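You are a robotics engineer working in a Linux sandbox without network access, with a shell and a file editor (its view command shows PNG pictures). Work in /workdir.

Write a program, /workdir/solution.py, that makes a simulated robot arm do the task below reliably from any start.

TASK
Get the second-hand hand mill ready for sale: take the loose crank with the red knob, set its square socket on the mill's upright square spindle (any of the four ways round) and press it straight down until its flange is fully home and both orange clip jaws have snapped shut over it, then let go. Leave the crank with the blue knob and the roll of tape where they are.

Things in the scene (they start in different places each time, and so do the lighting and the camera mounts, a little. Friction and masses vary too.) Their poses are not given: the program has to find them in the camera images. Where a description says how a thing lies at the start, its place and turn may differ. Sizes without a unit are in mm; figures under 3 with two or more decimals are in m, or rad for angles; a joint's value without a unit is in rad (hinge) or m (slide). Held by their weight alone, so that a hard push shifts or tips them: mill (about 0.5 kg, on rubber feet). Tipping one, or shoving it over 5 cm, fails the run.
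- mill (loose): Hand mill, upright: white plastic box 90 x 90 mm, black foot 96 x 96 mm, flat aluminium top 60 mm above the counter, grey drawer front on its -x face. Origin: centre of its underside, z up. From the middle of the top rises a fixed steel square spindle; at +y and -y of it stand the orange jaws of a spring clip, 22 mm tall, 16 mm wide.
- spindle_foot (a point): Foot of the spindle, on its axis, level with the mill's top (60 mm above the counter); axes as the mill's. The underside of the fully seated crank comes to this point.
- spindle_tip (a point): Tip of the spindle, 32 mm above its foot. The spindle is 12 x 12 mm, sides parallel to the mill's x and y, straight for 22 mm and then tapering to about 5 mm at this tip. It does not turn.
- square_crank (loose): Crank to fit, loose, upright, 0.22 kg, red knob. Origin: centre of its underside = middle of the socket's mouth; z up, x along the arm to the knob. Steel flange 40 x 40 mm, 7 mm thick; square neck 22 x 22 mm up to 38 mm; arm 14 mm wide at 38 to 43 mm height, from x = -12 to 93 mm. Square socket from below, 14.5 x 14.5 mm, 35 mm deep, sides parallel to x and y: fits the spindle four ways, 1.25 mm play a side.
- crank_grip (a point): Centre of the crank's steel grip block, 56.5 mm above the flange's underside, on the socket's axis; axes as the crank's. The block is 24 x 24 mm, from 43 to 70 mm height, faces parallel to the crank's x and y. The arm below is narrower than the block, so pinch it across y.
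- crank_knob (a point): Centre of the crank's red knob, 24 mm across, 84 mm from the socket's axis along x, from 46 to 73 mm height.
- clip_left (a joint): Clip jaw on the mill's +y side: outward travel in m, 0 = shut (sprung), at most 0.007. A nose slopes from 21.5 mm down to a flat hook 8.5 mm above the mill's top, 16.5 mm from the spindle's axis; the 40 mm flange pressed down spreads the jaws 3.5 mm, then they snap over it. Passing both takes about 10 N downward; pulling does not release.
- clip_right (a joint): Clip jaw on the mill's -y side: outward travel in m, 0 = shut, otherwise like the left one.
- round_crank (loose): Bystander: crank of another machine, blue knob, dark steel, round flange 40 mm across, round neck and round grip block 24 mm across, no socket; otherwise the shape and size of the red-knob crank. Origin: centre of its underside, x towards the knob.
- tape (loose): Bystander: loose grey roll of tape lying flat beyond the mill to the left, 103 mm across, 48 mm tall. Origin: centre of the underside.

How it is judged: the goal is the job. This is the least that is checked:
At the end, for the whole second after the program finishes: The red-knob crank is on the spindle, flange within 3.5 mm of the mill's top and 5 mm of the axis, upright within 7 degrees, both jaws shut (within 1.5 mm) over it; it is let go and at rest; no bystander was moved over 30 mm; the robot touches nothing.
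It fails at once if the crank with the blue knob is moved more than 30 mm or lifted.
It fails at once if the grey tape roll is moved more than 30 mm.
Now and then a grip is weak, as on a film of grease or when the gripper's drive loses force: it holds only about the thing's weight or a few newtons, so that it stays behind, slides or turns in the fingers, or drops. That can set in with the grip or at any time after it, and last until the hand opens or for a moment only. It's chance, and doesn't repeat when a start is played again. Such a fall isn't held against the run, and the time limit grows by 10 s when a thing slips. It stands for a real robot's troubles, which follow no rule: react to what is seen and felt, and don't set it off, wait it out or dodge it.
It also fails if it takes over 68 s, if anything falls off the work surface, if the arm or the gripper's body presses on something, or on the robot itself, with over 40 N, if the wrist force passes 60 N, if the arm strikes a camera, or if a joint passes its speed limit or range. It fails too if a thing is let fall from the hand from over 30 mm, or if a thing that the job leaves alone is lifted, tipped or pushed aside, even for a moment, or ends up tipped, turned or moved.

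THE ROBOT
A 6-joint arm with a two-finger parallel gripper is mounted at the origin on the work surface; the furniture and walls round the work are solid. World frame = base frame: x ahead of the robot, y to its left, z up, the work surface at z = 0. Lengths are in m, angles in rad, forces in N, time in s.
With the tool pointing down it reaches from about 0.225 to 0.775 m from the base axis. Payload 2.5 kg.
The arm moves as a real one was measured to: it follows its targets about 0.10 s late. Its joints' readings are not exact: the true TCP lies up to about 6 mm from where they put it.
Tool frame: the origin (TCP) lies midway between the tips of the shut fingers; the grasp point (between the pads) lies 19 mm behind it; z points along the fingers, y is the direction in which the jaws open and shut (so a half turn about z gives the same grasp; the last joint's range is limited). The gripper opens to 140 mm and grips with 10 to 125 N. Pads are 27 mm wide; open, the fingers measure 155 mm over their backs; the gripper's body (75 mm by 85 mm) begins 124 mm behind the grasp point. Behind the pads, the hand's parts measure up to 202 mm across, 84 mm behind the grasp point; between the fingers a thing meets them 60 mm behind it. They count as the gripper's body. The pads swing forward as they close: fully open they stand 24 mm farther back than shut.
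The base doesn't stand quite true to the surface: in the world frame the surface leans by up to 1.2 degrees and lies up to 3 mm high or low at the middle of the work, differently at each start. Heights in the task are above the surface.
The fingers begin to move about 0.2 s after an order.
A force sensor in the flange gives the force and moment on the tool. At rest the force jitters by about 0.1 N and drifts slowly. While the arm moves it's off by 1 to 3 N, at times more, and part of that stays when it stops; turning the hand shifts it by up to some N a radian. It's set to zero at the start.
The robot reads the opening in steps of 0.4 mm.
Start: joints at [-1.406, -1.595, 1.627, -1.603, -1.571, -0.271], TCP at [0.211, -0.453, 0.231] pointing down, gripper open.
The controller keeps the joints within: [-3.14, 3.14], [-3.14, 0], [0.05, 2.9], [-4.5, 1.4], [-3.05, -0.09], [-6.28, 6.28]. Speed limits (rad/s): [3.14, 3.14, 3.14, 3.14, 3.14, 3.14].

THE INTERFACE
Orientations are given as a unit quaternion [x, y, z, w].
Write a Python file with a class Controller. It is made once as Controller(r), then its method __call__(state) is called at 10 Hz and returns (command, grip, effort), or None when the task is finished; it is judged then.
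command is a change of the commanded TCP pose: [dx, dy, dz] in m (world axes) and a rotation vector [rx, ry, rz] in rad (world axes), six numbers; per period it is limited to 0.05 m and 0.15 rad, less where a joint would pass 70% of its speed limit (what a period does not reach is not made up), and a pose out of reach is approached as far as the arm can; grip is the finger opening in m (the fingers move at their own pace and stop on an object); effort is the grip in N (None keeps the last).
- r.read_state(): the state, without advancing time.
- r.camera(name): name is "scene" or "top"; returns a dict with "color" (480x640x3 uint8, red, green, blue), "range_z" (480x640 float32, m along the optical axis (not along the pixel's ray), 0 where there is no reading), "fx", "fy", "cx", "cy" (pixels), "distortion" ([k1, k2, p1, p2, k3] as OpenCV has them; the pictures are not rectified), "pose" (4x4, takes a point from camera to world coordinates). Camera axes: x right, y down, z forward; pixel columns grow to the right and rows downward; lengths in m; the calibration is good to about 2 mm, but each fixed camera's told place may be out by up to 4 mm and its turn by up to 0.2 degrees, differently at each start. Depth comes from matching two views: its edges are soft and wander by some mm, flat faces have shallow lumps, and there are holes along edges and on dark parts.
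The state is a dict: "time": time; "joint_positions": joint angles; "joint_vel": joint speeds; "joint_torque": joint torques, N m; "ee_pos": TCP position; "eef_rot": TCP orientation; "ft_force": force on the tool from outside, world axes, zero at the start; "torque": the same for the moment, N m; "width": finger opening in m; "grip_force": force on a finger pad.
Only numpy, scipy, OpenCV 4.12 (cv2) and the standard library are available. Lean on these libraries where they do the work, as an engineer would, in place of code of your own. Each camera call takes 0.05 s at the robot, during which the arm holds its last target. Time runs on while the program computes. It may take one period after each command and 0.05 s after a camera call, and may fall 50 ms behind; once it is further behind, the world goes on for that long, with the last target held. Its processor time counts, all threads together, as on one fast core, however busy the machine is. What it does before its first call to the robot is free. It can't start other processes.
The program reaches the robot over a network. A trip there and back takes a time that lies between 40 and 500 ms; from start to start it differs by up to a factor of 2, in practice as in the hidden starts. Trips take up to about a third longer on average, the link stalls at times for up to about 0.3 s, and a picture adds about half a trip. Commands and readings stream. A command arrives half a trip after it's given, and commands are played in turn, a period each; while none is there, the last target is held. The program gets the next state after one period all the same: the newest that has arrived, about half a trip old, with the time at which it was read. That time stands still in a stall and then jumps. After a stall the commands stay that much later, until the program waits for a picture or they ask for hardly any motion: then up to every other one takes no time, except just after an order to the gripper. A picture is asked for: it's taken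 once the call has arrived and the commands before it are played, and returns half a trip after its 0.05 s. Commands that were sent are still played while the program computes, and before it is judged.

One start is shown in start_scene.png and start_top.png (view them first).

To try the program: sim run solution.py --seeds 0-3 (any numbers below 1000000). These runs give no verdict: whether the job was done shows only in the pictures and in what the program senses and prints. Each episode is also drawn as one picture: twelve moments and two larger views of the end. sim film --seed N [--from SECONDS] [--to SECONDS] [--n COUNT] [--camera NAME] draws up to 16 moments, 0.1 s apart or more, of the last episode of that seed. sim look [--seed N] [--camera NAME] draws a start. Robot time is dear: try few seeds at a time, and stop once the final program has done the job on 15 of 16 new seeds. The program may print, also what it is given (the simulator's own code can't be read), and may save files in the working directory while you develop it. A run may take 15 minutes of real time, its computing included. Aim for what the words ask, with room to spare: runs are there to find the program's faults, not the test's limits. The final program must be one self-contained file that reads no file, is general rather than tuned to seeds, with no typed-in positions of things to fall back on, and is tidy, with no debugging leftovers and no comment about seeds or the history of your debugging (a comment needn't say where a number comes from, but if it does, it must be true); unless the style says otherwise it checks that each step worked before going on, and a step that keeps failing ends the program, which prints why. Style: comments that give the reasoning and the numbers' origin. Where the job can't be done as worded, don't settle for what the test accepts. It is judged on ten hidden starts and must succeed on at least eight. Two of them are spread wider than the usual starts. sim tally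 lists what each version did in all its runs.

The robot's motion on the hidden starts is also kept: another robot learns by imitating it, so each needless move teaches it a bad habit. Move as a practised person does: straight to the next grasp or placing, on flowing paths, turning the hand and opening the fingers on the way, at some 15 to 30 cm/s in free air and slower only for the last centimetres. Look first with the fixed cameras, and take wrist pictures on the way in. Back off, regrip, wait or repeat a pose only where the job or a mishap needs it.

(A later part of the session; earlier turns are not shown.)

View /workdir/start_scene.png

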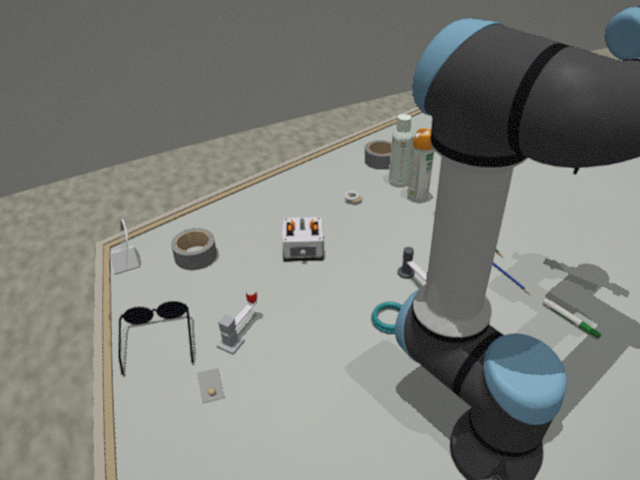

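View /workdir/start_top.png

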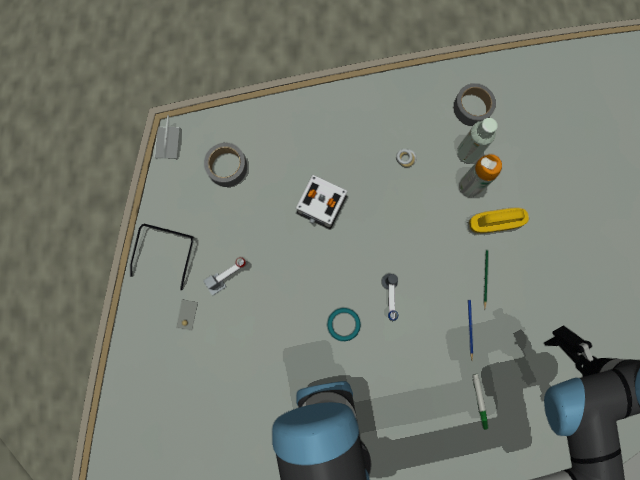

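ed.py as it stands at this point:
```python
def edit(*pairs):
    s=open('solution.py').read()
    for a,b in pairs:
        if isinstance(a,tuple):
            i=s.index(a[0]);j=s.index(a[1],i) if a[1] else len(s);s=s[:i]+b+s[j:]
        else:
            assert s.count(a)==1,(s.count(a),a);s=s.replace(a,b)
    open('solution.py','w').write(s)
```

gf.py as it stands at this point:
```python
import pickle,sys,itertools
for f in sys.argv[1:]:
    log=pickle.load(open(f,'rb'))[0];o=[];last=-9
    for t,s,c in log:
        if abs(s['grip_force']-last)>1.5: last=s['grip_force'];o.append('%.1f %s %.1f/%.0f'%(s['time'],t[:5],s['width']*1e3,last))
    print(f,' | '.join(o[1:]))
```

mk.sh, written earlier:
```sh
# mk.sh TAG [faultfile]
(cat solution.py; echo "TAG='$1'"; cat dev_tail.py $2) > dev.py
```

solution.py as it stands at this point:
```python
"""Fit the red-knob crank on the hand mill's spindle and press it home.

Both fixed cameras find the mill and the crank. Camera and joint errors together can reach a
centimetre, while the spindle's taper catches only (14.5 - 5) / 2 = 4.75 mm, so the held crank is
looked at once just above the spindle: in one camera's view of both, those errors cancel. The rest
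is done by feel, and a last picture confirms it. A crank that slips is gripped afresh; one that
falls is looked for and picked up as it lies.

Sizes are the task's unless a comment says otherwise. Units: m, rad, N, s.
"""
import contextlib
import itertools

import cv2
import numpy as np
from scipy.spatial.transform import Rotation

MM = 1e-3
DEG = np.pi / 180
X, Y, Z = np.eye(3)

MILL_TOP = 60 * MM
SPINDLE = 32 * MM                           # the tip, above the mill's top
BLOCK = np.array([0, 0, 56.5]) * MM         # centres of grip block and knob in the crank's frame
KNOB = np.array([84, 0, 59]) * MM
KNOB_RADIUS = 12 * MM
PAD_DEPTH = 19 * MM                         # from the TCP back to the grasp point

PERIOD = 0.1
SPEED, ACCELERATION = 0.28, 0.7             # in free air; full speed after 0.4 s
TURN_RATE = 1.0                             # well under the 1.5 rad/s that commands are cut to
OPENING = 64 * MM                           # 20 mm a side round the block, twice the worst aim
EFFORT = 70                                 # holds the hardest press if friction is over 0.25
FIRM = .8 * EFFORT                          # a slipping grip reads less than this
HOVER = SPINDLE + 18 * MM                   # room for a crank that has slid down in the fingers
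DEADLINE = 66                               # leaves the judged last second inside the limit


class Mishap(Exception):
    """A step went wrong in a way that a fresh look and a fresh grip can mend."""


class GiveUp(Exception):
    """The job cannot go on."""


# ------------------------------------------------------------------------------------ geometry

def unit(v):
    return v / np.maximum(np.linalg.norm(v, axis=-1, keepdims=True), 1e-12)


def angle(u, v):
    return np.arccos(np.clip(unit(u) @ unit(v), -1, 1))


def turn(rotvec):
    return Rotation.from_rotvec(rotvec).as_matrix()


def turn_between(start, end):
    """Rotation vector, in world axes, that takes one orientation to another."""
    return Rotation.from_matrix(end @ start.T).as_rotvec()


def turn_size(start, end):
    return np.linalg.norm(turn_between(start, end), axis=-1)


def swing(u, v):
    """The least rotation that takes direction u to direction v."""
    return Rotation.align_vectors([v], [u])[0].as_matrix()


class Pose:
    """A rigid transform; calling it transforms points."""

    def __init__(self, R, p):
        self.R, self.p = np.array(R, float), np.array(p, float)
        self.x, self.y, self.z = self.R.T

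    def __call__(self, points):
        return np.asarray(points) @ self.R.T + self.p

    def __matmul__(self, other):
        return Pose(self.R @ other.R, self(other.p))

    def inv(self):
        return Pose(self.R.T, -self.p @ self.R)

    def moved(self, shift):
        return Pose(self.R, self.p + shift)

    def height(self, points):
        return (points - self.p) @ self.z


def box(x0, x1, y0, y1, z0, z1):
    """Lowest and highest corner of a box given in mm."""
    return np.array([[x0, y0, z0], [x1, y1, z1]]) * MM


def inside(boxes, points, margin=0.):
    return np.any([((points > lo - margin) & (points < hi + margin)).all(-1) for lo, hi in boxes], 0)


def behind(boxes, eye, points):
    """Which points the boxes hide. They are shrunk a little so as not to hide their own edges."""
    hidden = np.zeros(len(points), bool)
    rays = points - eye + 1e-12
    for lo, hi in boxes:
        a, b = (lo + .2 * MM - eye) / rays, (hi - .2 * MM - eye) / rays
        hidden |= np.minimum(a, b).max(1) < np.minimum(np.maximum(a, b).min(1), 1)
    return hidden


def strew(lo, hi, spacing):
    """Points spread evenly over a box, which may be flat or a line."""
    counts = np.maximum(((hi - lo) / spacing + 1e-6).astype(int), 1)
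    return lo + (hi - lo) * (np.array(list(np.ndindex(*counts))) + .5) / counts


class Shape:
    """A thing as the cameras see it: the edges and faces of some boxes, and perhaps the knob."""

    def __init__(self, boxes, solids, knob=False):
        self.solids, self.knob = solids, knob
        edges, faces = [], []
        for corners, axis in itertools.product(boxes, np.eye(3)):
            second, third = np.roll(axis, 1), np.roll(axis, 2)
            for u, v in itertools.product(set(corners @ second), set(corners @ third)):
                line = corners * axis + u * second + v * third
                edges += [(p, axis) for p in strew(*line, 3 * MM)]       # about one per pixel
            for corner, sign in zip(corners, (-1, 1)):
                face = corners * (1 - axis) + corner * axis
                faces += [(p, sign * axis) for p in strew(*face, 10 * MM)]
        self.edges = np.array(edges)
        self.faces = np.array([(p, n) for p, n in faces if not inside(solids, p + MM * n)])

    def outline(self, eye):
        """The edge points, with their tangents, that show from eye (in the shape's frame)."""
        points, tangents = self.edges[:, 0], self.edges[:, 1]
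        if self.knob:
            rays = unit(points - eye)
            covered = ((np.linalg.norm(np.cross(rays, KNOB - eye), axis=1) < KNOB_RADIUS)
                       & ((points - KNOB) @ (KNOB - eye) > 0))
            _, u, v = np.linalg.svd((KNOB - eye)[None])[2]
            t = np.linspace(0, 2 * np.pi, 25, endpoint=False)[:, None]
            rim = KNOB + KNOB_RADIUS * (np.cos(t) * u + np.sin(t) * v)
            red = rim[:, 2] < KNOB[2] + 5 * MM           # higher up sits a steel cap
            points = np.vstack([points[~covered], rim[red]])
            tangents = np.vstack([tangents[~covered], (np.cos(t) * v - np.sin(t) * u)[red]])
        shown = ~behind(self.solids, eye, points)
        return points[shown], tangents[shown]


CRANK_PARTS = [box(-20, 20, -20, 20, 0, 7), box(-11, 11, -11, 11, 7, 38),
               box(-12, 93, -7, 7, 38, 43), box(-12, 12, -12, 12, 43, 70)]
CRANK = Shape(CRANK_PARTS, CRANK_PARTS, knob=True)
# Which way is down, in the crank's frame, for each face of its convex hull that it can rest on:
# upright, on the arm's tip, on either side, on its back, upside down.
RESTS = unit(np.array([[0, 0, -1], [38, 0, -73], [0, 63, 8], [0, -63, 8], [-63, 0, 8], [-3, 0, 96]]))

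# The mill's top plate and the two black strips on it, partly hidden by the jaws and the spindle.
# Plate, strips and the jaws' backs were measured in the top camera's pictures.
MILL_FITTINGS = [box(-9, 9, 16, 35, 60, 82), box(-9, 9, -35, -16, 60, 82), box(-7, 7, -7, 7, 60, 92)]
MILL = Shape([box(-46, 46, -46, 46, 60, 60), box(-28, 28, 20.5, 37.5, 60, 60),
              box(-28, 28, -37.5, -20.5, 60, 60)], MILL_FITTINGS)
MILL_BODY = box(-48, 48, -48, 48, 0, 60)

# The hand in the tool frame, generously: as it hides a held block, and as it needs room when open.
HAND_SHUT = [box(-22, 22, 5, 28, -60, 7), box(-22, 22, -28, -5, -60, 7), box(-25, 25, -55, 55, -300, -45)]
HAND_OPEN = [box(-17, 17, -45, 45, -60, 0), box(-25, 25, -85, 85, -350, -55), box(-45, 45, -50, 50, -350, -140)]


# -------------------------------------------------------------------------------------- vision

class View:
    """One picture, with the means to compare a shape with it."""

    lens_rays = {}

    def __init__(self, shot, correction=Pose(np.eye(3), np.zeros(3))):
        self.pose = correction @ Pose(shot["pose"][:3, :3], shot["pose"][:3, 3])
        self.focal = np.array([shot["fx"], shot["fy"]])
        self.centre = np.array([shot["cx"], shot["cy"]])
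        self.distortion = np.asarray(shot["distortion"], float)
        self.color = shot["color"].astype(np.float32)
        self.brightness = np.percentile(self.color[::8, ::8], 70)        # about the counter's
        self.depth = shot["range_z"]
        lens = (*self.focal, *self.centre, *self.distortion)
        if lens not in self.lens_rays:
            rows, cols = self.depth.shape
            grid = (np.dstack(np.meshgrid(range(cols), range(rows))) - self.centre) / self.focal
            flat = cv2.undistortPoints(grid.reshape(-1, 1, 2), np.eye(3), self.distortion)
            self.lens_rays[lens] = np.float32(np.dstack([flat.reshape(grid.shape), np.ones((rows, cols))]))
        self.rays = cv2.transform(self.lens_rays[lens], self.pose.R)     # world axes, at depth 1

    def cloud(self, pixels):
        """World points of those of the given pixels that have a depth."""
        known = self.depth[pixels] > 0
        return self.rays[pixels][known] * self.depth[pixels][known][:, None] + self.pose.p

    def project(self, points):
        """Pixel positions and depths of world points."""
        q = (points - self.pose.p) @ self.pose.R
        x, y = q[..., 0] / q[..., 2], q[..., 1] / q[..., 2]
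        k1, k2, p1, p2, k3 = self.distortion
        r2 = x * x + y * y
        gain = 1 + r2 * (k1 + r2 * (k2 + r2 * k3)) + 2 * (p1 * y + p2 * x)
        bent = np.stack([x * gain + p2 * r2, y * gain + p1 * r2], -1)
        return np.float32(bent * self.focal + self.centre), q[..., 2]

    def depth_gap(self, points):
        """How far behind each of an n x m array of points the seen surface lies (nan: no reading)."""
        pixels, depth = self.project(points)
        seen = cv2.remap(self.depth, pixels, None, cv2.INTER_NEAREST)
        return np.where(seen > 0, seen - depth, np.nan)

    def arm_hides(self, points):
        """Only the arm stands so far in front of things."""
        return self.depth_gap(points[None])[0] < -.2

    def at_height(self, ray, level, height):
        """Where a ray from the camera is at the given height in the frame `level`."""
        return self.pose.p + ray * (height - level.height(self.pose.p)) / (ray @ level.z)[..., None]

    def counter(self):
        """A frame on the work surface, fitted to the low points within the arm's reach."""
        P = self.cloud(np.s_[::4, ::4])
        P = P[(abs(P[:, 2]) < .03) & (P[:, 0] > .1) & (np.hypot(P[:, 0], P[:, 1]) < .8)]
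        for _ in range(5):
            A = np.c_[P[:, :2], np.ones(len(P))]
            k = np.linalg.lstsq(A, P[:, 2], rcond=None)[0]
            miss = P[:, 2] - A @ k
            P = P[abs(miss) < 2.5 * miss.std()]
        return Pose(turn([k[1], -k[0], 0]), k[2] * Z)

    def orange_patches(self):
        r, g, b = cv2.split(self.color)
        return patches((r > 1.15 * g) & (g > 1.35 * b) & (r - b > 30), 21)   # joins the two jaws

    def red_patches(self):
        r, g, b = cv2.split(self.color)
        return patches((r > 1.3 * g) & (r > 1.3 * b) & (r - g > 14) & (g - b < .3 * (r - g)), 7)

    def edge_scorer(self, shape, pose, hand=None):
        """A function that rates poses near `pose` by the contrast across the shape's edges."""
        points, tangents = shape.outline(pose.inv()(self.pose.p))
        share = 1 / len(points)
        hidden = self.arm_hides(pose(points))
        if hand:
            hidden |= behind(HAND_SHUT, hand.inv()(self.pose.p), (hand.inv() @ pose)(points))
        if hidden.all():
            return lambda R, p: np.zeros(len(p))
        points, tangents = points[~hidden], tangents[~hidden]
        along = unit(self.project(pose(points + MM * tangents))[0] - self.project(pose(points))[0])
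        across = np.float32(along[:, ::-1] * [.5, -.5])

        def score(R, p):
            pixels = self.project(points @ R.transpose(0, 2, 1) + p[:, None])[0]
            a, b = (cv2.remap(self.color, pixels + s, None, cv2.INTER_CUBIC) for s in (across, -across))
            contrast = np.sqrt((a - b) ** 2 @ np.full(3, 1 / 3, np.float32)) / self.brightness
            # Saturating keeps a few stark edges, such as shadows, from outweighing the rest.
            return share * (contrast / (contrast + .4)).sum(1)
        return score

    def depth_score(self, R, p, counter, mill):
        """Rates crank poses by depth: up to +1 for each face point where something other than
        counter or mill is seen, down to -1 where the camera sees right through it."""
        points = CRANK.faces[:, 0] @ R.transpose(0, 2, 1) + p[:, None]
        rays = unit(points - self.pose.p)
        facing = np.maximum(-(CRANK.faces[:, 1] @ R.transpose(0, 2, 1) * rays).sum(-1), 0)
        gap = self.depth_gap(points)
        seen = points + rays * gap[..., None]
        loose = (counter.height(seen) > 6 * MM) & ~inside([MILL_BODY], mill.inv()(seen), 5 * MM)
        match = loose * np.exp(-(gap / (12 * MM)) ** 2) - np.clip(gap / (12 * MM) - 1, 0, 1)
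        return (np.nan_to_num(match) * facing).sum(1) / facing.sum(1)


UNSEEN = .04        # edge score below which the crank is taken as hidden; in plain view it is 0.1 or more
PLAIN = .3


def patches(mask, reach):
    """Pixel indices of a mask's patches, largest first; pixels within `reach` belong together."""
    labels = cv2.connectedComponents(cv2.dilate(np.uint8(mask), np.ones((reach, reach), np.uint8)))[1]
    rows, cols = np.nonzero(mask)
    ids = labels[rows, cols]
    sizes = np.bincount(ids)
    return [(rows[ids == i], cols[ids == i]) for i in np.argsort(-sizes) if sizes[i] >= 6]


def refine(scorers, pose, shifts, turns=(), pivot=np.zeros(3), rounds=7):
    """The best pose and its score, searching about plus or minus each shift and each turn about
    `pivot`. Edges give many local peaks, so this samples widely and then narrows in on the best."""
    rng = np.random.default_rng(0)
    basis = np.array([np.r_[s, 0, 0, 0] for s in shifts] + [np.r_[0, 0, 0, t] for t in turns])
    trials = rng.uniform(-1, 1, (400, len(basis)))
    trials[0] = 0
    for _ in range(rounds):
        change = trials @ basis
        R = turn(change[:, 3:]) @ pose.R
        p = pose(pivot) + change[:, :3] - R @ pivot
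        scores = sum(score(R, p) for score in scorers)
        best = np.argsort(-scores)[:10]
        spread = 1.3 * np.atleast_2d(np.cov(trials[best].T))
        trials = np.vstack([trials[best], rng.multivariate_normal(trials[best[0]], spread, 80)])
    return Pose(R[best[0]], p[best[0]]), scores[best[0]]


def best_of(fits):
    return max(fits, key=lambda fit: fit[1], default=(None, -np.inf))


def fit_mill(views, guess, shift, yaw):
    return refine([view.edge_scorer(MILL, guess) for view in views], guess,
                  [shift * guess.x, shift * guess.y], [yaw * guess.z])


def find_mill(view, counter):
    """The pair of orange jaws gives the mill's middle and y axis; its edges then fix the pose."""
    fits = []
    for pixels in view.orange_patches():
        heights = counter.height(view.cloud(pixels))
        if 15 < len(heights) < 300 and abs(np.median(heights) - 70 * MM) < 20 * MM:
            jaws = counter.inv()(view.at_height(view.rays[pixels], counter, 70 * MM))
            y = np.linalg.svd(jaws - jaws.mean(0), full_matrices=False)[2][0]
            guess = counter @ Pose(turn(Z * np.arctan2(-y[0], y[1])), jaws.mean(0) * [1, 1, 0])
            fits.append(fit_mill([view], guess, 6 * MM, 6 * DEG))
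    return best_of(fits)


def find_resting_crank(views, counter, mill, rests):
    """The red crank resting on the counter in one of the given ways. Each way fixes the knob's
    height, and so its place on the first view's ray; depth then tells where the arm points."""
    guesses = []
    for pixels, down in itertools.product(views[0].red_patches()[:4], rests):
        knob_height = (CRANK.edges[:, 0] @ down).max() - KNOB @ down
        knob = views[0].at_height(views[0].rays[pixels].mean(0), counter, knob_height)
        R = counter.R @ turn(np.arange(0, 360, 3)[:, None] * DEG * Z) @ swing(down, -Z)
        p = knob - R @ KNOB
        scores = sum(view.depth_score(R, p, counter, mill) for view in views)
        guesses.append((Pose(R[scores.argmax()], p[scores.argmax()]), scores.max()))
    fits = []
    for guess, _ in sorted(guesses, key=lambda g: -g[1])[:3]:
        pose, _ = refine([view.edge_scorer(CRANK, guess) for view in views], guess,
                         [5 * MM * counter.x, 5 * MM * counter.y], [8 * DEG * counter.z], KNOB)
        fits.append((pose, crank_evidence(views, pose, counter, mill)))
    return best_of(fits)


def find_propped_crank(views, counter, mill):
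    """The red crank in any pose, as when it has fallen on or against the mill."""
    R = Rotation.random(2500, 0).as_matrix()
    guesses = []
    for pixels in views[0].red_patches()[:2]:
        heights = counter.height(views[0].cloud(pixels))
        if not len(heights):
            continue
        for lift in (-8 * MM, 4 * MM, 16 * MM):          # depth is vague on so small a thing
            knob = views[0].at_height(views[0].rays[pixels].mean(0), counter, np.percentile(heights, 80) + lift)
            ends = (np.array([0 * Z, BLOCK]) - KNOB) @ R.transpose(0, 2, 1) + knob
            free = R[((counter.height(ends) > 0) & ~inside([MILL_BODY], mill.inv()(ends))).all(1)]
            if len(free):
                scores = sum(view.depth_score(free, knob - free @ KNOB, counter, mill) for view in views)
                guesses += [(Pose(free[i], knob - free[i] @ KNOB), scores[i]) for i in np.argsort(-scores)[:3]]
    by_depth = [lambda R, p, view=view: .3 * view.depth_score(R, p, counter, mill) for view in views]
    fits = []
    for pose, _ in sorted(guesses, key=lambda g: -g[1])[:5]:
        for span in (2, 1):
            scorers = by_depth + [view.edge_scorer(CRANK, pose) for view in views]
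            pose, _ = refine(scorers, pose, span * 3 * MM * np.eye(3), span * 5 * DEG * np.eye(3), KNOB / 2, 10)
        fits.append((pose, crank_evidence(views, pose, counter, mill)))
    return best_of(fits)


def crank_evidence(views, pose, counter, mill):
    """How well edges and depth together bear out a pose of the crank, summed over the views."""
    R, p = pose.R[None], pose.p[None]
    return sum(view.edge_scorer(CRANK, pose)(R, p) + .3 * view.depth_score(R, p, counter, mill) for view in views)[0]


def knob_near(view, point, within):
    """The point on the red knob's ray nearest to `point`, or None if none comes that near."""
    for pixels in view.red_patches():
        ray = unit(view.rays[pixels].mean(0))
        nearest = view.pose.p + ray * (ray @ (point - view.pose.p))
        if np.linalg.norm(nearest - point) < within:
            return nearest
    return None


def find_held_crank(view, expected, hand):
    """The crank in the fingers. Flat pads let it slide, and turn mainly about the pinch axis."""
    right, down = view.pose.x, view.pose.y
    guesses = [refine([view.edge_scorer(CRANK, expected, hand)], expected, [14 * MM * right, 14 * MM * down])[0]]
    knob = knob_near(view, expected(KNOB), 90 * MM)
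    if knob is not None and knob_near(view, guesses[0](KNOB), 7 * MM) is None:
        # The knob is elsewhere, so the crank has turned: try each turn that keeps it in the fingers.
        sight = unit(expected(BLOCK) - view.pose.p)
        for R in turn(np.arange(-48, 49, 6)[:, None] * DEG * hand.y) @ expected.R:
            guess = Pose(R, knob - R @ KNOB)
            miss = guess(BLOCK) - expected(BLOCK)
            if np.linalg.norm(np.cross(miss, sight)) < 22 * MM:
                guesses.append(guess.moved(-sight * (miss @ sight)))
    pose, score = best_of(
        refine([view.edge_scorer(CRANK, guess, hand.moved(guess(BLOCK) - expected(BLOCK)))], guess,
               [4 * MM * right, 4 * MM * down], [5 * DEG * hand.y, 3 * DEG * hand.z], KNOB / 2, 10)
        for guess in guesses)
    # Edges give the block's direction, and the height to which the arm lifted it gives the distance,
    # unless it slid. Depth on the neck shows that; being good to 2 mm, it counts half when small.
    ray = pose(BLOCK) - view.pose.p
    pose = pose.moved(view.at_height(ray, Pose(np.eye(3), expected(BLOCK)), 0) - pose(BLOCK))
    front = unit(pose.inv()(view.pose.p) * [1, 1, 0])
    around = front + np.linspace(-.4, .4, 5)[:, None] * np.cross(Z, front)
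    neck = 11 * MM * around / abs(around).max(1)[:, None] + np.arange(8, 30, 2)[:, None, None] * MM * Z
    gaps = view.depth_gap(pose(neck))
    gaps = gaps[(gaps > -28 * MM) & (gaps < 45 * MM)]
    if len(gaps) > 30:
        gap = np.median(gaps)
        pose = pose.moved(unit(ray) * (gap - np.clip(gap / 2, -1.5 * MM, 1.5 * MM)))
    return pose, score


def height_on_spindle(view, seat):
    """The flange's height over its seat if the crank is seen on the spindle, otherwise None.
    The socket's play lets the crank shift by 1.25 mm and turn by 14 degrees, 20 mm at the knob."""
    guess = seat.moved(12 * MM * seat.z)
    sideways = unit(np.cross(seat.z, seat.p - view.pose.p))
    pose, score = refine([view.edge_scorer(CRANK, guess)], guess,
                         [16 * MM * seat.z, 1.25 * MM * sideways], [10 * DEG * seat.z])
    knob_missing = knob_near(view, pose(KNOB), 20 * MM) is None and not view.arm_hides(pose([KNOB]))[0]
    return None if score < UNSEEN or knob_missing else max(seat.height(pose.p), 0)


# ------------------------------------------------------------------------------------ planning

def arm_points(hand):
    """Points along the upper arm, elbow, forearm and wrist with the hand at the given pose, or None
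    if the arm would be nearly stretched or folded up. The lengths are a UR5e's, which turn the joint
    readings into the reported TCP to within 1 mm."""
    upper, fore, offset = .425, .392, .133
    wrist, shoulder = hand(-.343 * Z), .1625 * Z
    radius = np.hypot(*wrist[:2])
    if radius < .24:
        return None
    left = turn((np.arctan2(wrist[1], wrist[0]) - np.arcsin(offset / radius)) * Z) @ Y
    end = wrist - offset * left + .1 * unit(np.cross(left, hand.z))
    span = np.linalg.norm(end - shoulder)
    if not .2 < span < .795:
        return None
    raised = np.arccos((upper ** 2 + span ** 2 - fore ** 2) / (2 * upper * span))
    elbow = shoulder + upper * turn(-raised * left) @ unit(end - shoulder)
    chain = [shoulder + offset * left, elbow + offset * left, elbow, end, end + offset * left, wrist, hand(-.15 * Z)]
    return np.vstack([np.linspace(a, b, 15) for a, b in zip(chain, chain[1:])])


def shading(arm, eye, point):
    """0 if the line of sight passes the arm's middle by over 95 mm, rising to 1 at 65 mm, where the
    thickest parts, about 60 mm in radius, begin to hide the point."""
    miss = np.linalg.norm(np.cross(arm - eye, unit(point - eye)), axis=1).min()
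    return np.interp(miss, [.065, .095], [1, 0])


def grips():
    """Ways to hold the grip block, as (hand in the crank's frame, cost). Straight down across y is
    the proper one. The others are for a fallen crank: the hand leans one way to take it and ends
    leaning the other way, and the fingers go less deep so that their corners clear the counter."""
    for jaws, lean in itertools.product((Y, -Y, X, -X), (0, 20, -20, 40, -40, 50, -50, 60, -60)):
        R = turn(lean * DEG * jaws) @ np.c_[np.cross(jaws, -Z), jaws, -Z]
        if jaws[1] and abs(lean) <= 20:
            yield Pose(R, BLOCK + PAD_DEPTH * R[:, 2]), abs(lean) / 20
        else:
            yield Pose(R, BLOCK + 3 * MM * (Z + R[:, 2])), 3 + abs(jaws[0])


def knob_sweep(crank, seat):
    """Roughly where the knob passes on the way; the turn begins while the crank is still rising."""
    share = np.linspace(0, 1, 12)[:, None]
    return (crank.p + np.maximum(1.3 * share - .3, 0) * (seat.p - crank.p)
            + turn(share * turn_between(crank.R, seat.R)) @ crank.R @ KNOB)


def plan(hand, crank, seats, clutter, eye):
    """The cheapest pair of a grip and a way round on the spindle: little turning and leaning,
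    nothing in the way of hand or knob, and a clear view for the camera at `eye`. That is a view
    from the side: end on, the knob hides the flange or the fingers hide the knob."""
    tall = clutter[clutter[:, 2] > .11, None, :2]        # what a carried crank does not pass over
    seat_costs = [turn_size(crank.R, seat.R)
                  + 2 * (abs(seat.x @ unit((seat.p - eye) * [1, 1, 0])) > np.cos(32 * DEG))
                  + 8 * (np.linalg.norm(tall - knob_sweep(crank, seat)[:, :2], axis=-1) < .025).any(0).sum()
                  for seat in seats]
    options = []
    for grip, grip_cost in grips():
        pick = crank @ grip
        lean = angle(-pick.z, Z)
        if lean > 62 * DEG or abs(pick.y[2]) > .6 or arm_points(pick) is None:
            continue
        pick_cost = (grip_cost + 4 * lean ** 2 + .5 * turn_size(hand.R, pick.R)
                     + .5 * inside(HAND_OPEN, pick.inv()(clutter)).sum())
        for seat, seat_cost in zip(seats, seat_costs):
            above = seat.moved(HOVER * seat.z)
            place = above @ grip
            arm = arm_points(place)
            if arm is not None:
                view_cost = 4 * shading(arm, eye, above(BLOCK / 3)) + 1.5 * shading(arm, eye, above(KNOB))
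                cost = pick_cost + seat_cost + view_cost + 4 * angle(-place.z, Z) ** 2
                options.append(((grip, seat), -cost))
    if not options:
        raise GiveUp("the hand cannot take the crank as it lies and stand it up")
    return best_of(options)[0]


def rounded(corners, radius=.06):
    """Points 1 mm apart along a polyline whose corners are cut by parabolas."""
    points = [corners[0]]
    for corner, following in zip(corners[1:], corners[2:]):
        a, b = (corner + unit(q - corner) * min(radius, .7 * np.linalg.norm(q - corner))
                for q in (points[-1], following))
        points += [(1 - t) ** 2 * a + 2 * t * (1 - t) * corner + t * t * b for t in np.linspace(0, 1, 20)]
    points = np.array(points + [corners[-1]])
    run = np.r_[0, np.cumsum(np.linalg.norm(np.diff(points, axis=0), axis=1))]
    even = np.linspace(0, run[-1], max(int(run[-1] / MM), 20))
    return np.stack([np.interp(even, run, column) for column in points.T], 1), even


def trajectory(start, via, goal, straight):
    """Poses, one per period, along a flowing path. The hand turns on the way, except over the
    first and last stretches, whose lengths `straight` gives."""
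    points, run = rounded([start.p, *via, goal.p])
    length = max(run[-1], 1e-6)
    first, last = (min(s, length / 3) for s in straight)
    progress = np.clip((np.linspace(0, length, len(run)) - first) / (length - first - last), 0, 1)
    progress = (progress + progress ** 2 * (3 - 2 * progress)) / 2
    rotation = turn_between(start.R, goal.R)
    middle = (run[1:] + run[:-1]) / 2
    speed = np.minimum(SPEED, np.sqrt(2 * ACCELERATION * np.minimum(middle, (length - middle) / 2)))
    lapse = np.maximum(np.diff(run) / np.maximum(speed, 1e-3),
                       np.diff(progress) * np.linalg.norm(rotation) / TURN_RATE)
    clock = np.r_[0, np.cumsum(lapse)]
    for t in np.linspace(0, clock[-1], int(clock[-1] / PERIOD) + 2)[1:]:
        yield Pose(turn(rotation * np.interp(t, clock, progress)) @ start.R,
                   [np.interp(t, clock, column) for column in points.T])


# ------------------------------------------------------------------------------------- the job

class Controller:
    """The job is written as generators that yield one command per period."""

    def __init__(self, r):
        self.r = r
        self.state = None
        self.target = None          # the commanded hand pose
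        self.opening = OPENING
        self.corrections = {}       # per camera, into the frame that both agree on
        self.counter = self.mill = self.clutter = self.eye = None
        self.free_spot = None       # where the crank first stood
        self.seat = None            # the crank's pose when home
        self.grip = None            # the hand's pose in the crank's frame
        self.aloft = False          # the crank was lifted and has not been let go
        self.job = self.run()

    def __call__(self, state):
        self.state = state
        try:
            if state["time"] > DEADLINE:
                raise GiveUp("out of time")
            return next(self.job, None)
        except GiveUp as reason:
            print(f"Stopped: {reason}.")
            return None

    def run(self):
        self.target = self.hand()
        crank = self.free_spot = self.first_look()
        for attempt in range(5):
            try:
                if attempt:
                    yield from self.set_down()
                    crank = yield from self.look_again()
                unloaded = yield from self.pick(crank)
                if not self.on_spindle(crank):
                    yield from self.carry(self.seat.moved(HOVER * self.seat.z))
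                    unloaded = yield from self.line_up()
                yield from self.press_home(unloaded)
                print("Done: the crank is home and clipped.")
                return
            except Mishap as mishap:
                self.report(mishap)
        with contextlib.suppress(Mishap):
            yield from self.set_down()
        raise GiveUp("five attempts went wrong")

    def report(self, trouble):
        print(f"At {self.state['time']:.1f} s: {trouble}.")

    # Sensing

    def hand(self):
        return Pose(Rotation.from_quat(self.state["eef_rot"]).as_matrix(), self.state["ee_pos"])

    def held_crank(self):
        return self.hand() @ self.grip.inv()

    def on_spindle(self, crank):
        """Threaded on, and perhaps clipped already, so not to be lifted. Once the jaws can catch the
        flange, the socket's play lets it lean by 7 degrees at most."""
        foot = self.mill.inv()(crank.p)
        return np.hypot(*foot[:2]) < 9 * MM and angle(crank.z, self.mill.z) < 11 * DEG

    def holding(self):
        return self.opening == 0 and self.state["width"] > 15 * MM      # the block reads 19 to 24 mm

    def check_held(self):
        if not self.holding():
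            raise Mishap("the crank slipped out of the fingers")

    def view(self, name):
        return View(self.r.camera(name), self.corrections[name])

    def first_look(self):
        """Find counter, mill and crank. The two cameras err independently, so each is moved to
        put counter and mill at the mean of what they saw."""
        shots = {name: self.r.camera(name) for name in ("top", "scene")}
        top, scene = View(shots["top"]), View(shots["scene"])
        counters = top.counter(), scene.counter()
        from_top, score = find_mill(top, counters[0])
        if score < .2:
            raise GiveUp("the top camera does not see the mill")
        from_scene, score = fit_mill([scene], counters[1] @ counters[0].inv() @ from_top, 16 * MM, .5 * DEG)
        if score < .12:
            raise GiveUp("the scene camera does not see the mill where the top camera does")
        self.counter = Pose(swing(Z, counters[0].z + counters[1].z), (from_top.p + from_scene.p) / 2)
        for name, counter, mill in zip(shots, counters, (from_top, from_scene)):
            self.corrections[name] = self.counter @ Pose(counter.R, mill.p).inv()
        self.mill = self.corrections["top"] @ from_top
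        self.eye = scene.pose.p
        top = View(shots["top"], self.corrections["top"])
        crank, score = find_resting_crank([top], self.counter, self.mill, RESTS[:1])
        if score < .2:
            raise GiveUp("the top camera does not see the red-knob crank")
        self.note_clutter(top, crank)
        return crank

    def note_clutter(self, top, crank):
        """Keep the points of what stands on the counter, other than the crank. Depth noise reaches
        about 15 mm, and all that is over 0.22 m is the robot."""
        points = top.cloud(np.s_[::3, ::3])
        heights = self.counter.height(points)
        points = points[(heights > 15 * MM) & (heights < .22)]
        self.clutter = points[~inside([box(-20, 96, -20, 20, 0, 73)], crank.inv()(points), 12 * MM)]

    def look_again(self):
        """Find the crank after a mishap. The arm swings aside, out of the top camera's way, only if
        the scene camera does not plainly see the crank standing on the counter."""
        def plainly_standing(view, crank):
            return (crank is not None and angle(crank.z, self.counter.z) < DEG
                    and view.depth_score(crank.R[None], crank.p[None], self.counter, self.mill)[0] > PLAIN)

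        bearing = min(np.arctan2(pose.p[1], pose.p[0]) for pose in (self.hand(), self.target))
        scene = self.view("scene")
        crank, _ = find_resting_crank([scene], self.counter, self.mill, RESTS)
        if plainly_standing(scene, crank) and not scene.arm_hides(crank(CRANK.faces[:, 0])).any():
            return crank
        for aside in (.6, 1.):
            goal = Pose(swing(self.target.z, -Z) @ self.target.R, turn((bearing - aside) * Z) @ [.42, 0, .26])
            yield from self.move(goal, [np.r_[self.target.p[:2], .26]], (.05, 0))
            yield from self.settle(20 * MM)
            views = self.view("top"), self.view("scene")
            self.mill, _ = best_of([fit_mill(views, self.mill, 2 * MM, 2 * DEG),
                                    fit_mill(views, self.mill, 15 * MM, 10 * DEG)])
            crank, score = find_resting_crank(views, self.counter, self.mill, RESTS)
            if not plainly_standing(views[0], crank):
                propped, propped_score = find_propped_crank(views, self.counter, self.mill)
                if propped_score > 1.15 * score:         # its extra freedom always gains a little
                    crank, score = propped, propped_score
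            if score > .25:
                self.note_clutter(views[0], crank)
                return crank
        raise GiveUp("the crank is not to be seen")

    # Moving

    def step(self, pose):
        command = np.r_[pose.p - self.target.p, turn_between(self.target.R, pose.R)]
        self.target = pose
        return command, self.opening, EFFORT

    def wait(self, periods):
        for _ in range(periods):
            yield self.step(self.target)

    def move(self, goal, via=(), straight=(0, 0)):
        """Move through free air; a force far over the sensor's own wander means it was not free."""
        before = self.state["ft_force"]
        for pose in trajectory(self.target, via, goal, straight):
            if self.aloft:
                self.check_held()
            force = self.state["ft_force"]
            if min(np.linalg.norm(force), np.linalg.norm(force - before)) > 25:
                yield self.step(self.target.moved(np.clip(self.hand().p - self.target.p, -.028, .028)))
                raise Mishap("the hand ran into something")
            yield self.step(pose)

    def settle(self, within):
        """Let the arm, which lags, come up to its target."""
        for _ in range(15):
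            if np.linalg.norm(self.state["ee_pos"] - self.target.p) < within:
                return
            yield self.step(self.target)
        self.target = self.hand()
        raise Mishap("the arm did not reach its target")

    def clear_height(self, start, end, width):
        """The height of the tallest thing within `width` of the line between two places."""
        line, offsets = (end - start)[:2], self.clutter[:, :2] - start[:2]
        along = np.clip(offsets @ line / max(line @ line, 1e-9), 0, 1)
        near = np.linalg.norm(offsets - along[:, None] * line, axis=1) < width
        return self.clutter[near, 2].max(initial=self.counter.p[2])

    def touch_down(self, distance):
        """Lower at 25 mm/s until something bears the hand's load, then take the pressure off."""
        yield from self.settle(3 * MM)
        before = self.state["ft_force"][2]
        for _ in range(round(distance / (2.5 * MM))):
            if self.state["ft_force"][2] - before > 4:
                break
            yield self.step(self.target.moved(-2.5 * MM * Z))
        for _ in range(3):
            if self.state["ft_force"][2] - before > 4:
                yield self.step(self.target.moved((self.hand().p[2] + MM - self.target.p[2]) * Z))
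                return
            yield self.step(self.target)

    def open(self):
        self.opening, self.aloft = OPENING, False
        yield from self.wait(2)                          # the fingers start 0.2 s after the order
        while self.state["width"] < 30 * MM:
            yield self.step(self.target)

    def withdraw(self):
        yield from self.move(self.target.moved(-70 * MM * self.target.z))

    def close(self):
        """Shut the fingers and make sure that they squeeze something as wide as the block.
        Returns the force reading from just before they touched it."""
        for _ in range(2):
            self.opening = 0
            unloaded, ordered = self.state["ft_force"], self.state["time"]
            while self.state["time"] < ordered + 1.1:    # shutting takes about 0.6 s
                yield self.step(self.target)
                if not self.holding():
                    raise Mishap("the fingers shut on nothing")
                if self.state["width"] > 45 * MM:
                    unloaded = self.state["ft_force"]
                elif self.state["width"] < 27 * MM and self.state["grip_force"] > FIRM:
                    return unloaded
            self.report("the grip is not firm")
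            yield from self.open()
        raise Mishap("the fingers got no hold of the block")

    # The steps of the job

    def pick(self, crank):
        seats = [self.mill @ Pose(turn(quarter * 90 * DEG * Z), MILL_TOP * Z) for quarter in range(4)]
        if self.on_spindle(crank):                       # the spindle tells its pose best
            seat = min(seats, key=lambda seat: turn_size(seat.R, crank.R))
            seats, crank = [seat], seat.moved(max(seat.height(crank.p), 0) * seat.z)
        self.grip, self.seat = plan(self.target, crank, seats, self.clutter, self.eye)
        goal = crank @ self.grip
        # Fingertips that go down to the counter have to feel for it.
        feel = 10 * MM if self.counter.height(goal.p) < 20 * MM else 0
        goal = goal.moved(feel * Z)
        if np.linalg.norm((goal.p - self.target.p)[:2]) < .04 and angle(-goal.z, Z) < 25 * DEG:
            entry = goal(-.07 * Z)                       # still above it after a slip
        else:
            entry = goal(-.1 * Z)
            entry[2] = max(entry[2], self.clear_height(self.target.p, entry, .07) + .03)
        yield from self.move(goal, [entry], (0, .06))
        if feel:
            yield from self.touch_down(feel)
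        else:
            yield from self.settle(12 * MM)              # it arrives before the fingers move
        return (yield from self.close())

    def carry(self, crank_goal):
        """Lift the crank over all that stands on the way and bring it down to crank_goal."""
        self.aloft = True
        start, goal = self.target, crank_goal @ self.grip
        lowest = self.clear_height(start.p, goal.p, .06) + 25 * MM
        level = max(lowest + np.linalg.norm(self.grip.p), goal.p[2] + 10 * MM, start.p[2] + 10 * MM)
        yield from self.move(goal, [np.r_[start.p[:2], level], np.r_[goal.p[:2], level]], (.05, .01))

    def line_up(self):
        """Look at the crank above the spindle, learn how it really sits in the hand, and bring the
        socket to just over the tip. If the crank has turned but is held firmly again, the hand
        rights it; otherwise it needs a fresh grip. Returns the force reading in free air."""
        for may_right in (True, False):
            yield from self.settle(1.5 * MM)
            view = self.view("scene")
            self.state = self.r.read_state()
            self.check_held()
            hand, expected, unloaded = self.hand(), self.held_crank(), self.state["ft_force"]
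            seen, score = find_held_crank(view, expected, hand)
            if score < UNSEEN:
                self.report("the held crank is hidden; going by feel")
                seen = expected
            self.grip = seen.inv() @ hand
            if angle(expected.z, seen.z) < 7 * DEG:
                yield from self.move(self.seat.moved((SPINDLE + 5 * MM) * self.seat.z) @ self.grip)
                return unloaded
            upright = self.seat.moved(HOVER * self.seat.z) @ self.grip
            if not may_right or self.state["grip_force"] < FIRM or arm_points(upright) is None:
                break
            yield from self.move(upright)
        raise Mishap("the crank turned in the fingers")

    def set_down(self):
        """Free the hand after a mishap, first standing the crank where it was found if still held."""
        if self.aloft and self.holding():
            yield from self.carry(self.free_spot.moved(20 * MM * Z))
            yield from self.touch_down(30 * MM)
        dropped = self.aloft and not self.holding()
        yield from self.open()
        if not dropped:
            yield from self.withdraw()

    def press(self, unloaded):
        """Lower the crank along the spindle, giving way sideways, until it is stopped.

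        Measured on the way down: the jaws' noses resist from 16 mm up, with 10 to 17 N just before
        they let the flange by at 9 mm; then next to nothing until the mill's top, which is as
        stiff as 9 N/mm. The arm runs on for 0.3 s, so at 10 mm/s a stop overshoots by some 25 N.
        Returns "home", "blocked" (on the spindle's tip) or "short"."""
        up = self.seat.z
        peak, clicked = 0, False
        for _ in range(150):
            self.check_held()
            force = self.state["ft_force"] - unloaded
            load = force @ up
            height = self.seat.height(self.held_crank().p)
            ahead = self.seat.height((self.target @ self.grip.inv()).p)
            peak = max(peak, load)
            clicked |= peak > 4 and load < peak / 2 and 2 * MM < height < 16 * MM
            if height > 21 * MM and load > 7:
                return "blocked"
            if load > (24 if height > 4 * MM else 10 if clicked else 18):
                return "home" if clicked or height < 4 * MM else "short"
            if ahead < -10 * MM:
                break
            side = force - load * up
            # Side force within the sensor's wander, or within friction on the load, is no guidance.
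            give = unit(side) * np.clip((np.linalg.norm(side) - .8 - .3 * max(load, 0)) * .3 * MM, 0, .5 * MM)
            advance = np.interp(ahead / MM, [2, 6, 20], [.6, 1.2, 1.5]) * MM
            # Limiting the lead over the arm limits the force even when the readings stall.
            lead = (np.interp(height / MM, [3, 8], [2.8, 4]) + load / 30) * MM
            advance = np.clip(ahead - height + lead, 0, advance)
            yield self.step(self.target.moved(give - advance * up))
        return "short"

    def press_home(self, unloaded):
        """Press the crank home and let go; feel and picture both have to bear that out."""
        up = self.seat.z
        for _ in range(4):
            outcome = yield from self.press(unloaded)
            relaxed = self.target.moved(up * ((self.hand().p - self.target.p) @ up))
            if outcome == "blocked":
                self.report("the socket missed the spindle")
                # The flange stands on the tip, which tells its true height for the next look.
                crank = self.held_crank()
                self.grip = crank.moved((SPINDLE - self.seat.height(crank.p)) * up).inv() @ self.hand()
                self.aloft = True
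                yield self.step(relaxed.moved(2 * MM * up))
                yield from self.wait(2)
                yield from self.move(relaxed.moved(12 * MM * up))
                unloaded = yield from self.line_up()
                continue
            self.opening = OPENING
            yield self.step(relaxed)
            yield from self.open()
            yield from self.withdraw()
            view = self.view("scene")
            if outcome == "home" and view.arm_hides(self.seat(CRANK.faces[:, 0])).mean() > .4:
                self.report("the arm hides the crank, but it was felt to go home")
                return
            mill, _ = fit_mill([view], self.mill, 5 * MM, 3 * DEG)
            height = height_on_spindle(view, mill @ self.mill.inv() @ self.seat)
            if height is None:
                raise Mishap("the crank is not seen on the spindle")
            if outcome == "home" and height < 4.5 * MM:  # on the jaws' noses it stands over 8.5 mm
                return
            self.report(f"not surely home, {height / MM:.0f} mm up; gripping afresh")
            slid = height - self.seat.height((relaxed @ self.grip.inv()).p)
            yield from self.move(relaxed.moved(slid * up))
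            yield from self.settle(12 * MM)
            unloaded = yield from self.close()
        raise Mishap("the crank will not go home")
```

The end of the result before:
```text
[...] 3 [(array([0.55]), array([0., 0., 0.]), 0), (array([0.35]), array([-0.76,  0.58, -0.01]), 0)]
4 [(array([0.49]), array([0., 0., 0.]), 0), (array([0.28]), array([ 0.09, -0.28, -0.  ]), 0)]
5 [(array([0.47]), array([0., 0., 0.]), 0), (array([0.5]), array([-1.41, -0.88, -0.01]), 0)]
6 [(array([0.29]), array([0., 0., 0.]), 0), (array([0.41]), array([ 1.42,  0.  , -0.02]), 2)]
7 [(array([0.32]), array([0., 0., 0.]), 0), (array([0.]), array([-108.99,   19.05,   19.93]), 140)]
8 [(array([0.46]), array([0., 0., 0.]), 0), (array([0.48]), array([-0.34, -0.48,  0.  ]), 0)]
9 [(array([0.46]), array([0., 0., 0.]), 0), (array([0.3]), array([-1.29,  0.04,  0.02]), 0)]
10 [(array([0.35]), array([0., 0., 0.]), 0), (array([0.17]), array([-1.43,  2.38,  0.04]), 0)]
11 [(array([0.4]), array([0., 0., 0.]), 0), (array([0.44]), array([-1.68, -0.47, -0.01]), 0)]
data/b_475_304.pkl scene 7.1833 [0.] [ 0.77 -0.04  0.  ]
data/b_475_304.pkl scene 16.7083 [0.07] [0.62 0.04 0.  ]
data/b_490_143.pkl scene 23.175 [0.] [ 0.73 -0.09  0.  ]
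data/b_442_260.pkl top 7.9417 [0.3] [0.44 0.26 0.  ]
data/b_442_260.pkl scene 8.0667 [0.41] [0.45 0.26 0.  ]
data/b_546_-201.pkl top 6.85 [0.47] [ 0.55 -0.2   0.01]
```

```bash
cd /workdir; python3 - <<'E'
from ed import edit
edit(
("    chain = [shoulder + offset * left, elbow + offset * left, elbow, end, end + offset * left, wrist, hand(-.15 * Z)]",
"    cap = elbow + .16 * left                             # stands out past the upper arm\n    chain = [shoulder + offset * left, elbow + offset * left, cap, elbow,\n             end, end + offset * left, wrist, hand(-.15 * Z)]"),
('''by over 95 mm, rising to 1 at 65 mm, where the
    thickest parts, about 60 mm in radius, begin to hide the point."""''','''by over 85 mm, rising to 1 at 55 mm:
    in pictures the arm hides what lies within 45 to 60 mm of it."""'''),
("[.065, .095]","[.055, .085]"),("view_cost = 4 *","view_cost = 5 *"),
(("UNSEEN = .04","def patches"),""),
("DEADLINE = 66","""UNSEEN = .04                                # edge score of a hidden crank; in view it is 0.1 or more
PLAIN = .22                                 # depth score that bears a pose out; most true ones get 0.3
DEADLINE = 66"""),
)
E
cat > f_weak.py <<'E'
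def fault(s,o,tag):
    if not hasattr(s,'frac'): s.frac=[.05,.6,2,3,.9][int(s.free_spot.p[0]*1e5)%5];s.k=0
    if s.k==0 and s.aloft:
        d=np.linalg.norm((s.target.p-s.free_spot.p)[:2])/np.linalg.norm((s.mill.p-s.free_spot.p)[:2])
        if 'press' in tag: d=2.5 if s.seat.height(s.held_crank().p)>.02 else 3.5
        if d>s.frac: s.k=1;print('INJECT',s.frac,s.state['time'])
    if s.k==1:
        if o[1]>0: s.k=2
        else: return o[0],.0234,o[2]
    return o
Controller.fault=fault
E
sh mk.sh c f_weak.py; sim run dev.py --seeds 17-22 | grep -v -e drawn -e find_mill -e printed; python3 gf.py data/c_*
```

```text
seed 17: ran (13.5 s, 0.32 s of it while the program computed)
  peaks (forces smoothed over 0.04 s; joint_speed as a share of its limit): {'wrist_N': 13.11, 'joint_speed': 0.38}
       find_resting_crank ((array([470. , 145.6,   1.5]), array([0., 0., 1.])), 0.407)
    INJECT 0.9 5.925
       find_held_crank (array([ 2. , -3. , -1.1]), 0.6, 0.125)
       press home t 10.8 crank in seat [ 0.5 -0.1 -1. ]
       height_on_spindle 0
    Done: the crank is home and clipped.
    /workdir/data/c_469_145.pkl
seed 18: ran (13.89 s, 0.26 s of it while the program computed)
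  peaks (forces smoothed over 0.04 s; joint_speed as a share of its limit): {'wrist_N': 19.94, 'joint_speed': 0.3}
       find_resting_crank ((array([377.8, 256.9,  -1.2]), array([0., 0., 1.])), 0.421)
       find_held_crank (array([ 1.1,  0.3, -0.8]), 3.0, 0.096)
    INJECT 2 7.6833
       press home t 11.1 crank in seat [ 0.1 -0.  -0.4]
       height_on_spindle 0
    Done: the crank is home and clipped.
    /workdir/data/c_377_256.pkl
seed 19: ran (13.84 s, 0.3 s of it while the program computed)
  peaks (forces smoothed over 0.04 s; joint_speed as a share of its limit): {'wrist_N': 17.23, 'joint_speed': 0.44}
       find_resting_crank ((array([496.9, 285.8,  -1.1]), array([-0., -0.,  1.])), 0.467)
    INJECT 0.9 6.4667
       find_held_crank (array([-1.6, -0.9, -0.9]), 0.9, 0.135)
       press home t 11.1 crank in seat [ 0.5 -0.  -0.7]
       height_on_spindle 0
    Done: the crank is home and clipped.
    /workdir/data/c_496_285.pkl
seed 20: ran (12.9 s, 0.33 s of it while the program computed)
  peaks (forces smoothed over 0.04 s; joint_speed as a share of its limit): {'wrist_N': 14.84, 'joint_speed': 0.33}
       find_resting_crank ((array([465.3, 111.7,   1.7]), array([-0., -0.,  1.])), 0.412)
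       find_held_crank (array([ 1.1, -0.7,  0. ]), 0.1, 0.135)
    INJECT 2 6.975
       press home t 10.3 crank in seat [ 0.4 -0.1 -0.3]
       height_on_spindle 0.2
    Done: the crank is home and clipped.
    /workdir/data/c_465_111.pkl
seed 21: ran (13.93 s, 0.19 s of it while the program computed)
  peaks (forces smoothed over 0.04 s; joint_speed as a share of its limit): {'wrist_N': 20.26, 'joint_speed': 0.26}
       find_resting_crank ((array([474.7, 250.5,   4.9]), array([0., 0., 1.])), 0.409)
       find_held_crank (array([4.5, 3.3, 0.3]), 1.4, 0.145)
    INJECT 2 7.6833
       press home t 11.2 crank in seat [ 0.2 -0.   1.5]
       height_on_spindle 0.6
    Done: the crank is home and clipped.
    /workdir/data/c_474_250.pkl
seed 22: ran (14.45 s, 0.26 s of it while the program computed)
  peaks (forces smoothed over 0.04 s; joint_speed as a share of its limit): {'wrist_N': 13.88, 'joint_speed': 0.26}
       find_resting_crank ((array([477.2, 242. ,  -0.9]), array([0., 0., 1.])), 0.463)
    INJECT 0.9 6.7
       find_held_crank (array([-0.7, -2. , -1.8]), 0.7, 0.137)
       press home t 11.7 crank in seat [ 1.6 -0.1 -1.5]
       height_on_spindle 0
    Done: the crank is home and clipped.
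    /workdir/data/c_477_242.pkl
6 run
data/c_377_256.pkl 5.0 pick/ 33.3/3 | 5.1 carry 21.5/69 | 8.1 press 23.4/22 | 11.5 press 39.7/0
data/c_465_111.pkl 4.5 carry 21.2/70 | 7.3 press 23.4/15 | 7.4 press 23.4/12 | 10.4 press 23.4/13 | 10.5 press 23.4/12 | 10.6 press 31.4/0
data/c_469_145.pkl 4.2 carry 21.2/71 | 6.4 carry 23.4/14 | 11.1 press 27.6/0
data/c_474_250.pkl 4.8 carry 20.8/70 | 8.1 press 23.4/14 | 8.2 press 23.4/12 | 11.4 press 23.4/14 | 11.5 press 23.4/12 | 11.6 press 31.4/0
data/c_477_242.pkl 5.0 carry 21.2/71 | 7.2 line_ 23.4/13 | 12.0 press 27.6/0
data/c_496_285.pkl 5.1 carry 21.5/70 | 6.9 carry 23.4/14 | 11.4 press 27.6/0
```

```bash
cd /workdir; sed -i 's/\.0234/.0239/; s/\[.05,.6,2,3,.9\]\[int(s.free_spot.p\[0\]\*1e5)%5\]/{469:.05,377:3,496:.6,465:2,474:3,477:.9}.get(int(s.free_spot.p[0]*1e3),.3)/' f_weak.py; sh mk.sh d f_weak.py; sim run dev.py --seeds 17-22 | grep -v -e drawn -e find_mill -e printed; python3 gf.py data/d_*
```

```text
seed 17: ran (22.77 s, 0.25 s of it while the program computed)
  peaks (forces smoothed over 0.04 s; joint_speed as a share of its limit): {'wrist_N': 25.47, 'joint_speed': 0.38}
       find_resting_crank ((array([470. , 145.6,   1.5]), array([0., 0., 1.])), 0.407)
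    INJECT 0.05 4.6583
       find_held_crank (array([ 1.1, -4.7, -4.4]), 4.8, 0.125)
       press short t 11.8 crank in seat [ 0.6  0.  -8.5]
       height_on_spindle 0
    At 13.0 s: not surely home, 0 mm up; gripping afresh.
       press short t 16.1 crank in seat [ 0.5  0.3 -8. ]
       height_on_spindle 0
    At 17.4 s: not surely home, 0 mm up; gripping afresh.
       press home t 20.0 crank in seat [ 1.2 -0.7 -4.2]
       height_on_spindle 0
    Done: the crank is home and clipped.
    /workdir/data/d_469_145.pkl
seed 18: ran (18.17 s, 0.28 s of it while the program computed)
  peaks (forces smoothed over 0.04 s; joint_speed as a share of its limit): {'wrist_N': 28.72, 'joint_speed': 0.3}
       find_resting_crank ((array([377.8, 256.9,  -1.2]), array([0., 0., 1.])), 0.421)
       find_held_crank (array([ 1.4,  0.6, -4.3]), 2.7, 0.096)
    INJECT 3 9.1833
       press short t 12.5 crank in seat [ 0.9  0.4 -8.4]
       height_on_spindle 0
    At 13.7 s: not surely home, 0 mm up; gripping afresh.
       press home t 15.4 crank in seat [ 0.5 -0.   0.2]
       height_on_spindle 0
    Done: the crank is home and clipped.
    /workdir/data/d_377_256.pkl
seed 19: ran (18.22 s, 0.27 s of it while the program computed)
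  peaks (forces smoothed over 0.04 s; joint_speed as a share of its limit): {'wrist_N': 28.77, 'joint_speed': 0.44}
       find_resting_crank ((array([496.9, 285.8,  -1.1]), array([-0., -0.,  1.])), 0.467)
    INJECT 0.6 6.175
       find_held_crank (array([-2. , -1.3, -0.5]), 0.6, 0.133)
       press short t 12.4 crank in seat [ 0.7  0.1 -8.4]
       height_on_spindle 0
    At 13.6 s: not surely home, 0 mm up; gripping afresh.
       press home t 15.4 crank in seat [ 0.8 -0.1  0.1]
       height_on_spindle 0
    Done: the crank is home and clipped.
    /workdir/data/d_496_285.pkl
seed 20: ran (31.84 s, 2.35 s of it while the program computed)
  peaks (forces smoothed over 0.04 s; joint_speed as a share of its limit): {'wrist_N': 12.02, 'joint_speed': 0.33}
       find_resting_crank ((array([465.3, 111.7,   1.7]), array([-0., -0.,  1.])), 0.412)
    At 5.0 s: the crank slipped out of the fingers.
       find_resting_crank ((array([466.5, 108.8,   1.7]), array([-0., -0.,  1.])), 0.316)
       find_held_crank (array([ 0.7, -0.6, -0.3]), 0.2, 0.132)
    INJECT 2 9.4917
       press short t 14.2 crank in seat [ 0.5 -0.2 -8.4]
       height_on_spindle None
    At 15.4 s: the crank is not seen on the spindle.
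       find_resting_crank ((array([665.1,  48.2,  25.6]), array([-0. ,  1. , -0.1])), 0.179)
       find_resting_crank ((array([627.5, 210.6,  23. ]), array([ 0. , -1. , -0.1])), 0.271)
       find_propped_crank ((array([667.9,  18.9,  85.9]), array([-0.6,  0. ,  0.8])), 0.74)
       find_held_crank (array([-0.7,  1.5,  3.9]), 1.5, 0.129)
       press home t 29.1 crank in seat [ 0.3  0.1 -0.2]
       height_on_spindle 0.5
    Done: the crank is home and clipped.
    /workdir/data/d_465_111.pkl
seed 21: ran (18.83 s, 0.25 s of it while the program computed)
  peaks (forces smoothed over 0.04 s; joint_speed as a share of its limit): {'wrist_N': 22.07, 'joint_speed': 0.26}
       find_resting_crank ((array([474.7, 250.5,   4.9]), array([0., 0., 1.])), 0.409)
       find_held_crank (array([4.5, 3.1, 0. ]), 1.2, 0.146)
    INJECT 3 9.3917
       press short t 12.8 crank in seat [ 0.3  0.2 -8.5]
       height_on_spindle 1.7
    At 14.0 s: not surely home, 2 mm up; gripping afresh.
       press home t 16.1 crank in seat [ 0.3 -0.4 -0.5]
       height_on_spindle 0.6
    Done: the crank is home and clipped.
    /workdir/data/d_474_250.pkl
seed 22: ran (21.82 s, 0.47 s of it while the program computed)
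  peaks (forces smoothed over 0.04 s; joint_speed as a share of its limit): {'wrist_N': 23.7, 'joint_speed': 0.26}
       find_resting_crank ((array([477.2, 242. ,  -0.9]), array([0., 0., 1.])), 0.463)
    At 5.6 s: the crank slipped out of the fingers.
       find_resting_crank ((array([477.7, 240.5,  -0.9]), array([0., 0., 1.])), 0.324)
    INJECT 0.9 9.95
       find_held_crank (array([-1.5, -2.1, -2.2]), 1.0, 0.138)
       press short t 16.0 crank in seat [ 0.5 -0.2 -8.7]
       height_on_spindle 0.1
    At 17.2 s: not surely home, 0 mm up; gripping afresh.
       press home t 19.1 crank in seat [ 0.9 -0.3  0. ]
       height_on_spindle 0.8
    Done: the crank is home and clipped.
    /workdir/data/d_477_242.pkl
6 run
data/d_377_256.pkl 5.1 carry 21.5/69 | 6.7 carry 20.8/74 | 6.8 carry 20.8/76 | 9.6 press 23.8/2 | 10.0 press 23.8/5 | 10.9 press 23.8/2 | 12.3 press 23.8/5 | 12.8 press 23.8/2 | 12.9 press 42.0/0 | 15.1 press 21.2/70 | 15.5 press 21.2/72 | 15.7 press 21.2/70 | 15.8 press 43.5/0
data/d_465_111.pkl 4.5 carry 21.2/70 | 4.8 carry 23.8/5 | 4.8 carry 23.8/3 | 5.0 set_d 6.0/0 | 7.2 carry 21.2/69 | 9.8 press 23.8/7 | 9.9 press 23.8/2 | 13.5 press 23.8/3 | 14.5 press 29.9/0 | 23.9 carry 21.2/71 | 29.4 press 29.1/0
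data/d_469_145.pkl 4.2 carry 21.2/71 | 5.0 carry 23.4/15 | 5.1 carry 23.8/4 | 6.2 carry 23.8/2 | 11.0 press 23.8/3 | 12.1 press 28.0/0 | 14.4 press 21.9/69 | 14.7 press 22.7/44 | 14.8 press 22.7/42 | 16.5 press 23.8/14 | 16.6 press 47.2/0 | 18.8 press 21.5/70 | 19.9 press 21.5/72 | 20.3 press 25.7/0
data/d_474_250.pkl 4.8 carry 20.8/70 | 9.8 press 23.8/6 | 10.1 press 23.8/3 | 11.3 press 23.8/5 | 13.1 press 23.8/2 | 13.2 press 35.9/0 | 15.4 press 21.2/70 | 16.1 press 21.2/72 | 16.4 press 27.2/0
data/d_477_242.pkl 5.0 carry 21.2/71 | 5.2 carry 23.4/10 | 5.4 carry 23.4/8 | 5.5 carry 23.4/6 | 5.6 set_d 1.1/0 | 8.2 carry 21.2/71 | 10.2 carry 23.1/28 | 10.3 carry 23.8/2 | 16.1 press 23.8/4 | 16.3 press 26.1/0 | 18.6 press 21.2/70 | 19.0 press 21.2/72 | 19.4 press 23.4/19 | 19.4 press 45.4/0
data/d_496_285.pkl 5.1 carry 21.5/70 | 6.5 carry 22.3/46 | 6.6 carry 23.8/5 | 12.4 press 23.8/3 | 12.7 press 28.0/0 | 15.0 press 21.5/70 | 15.4 press 21.5/71 | 15.7 press 21.5/69 | 15.8 press 33.6/0
```

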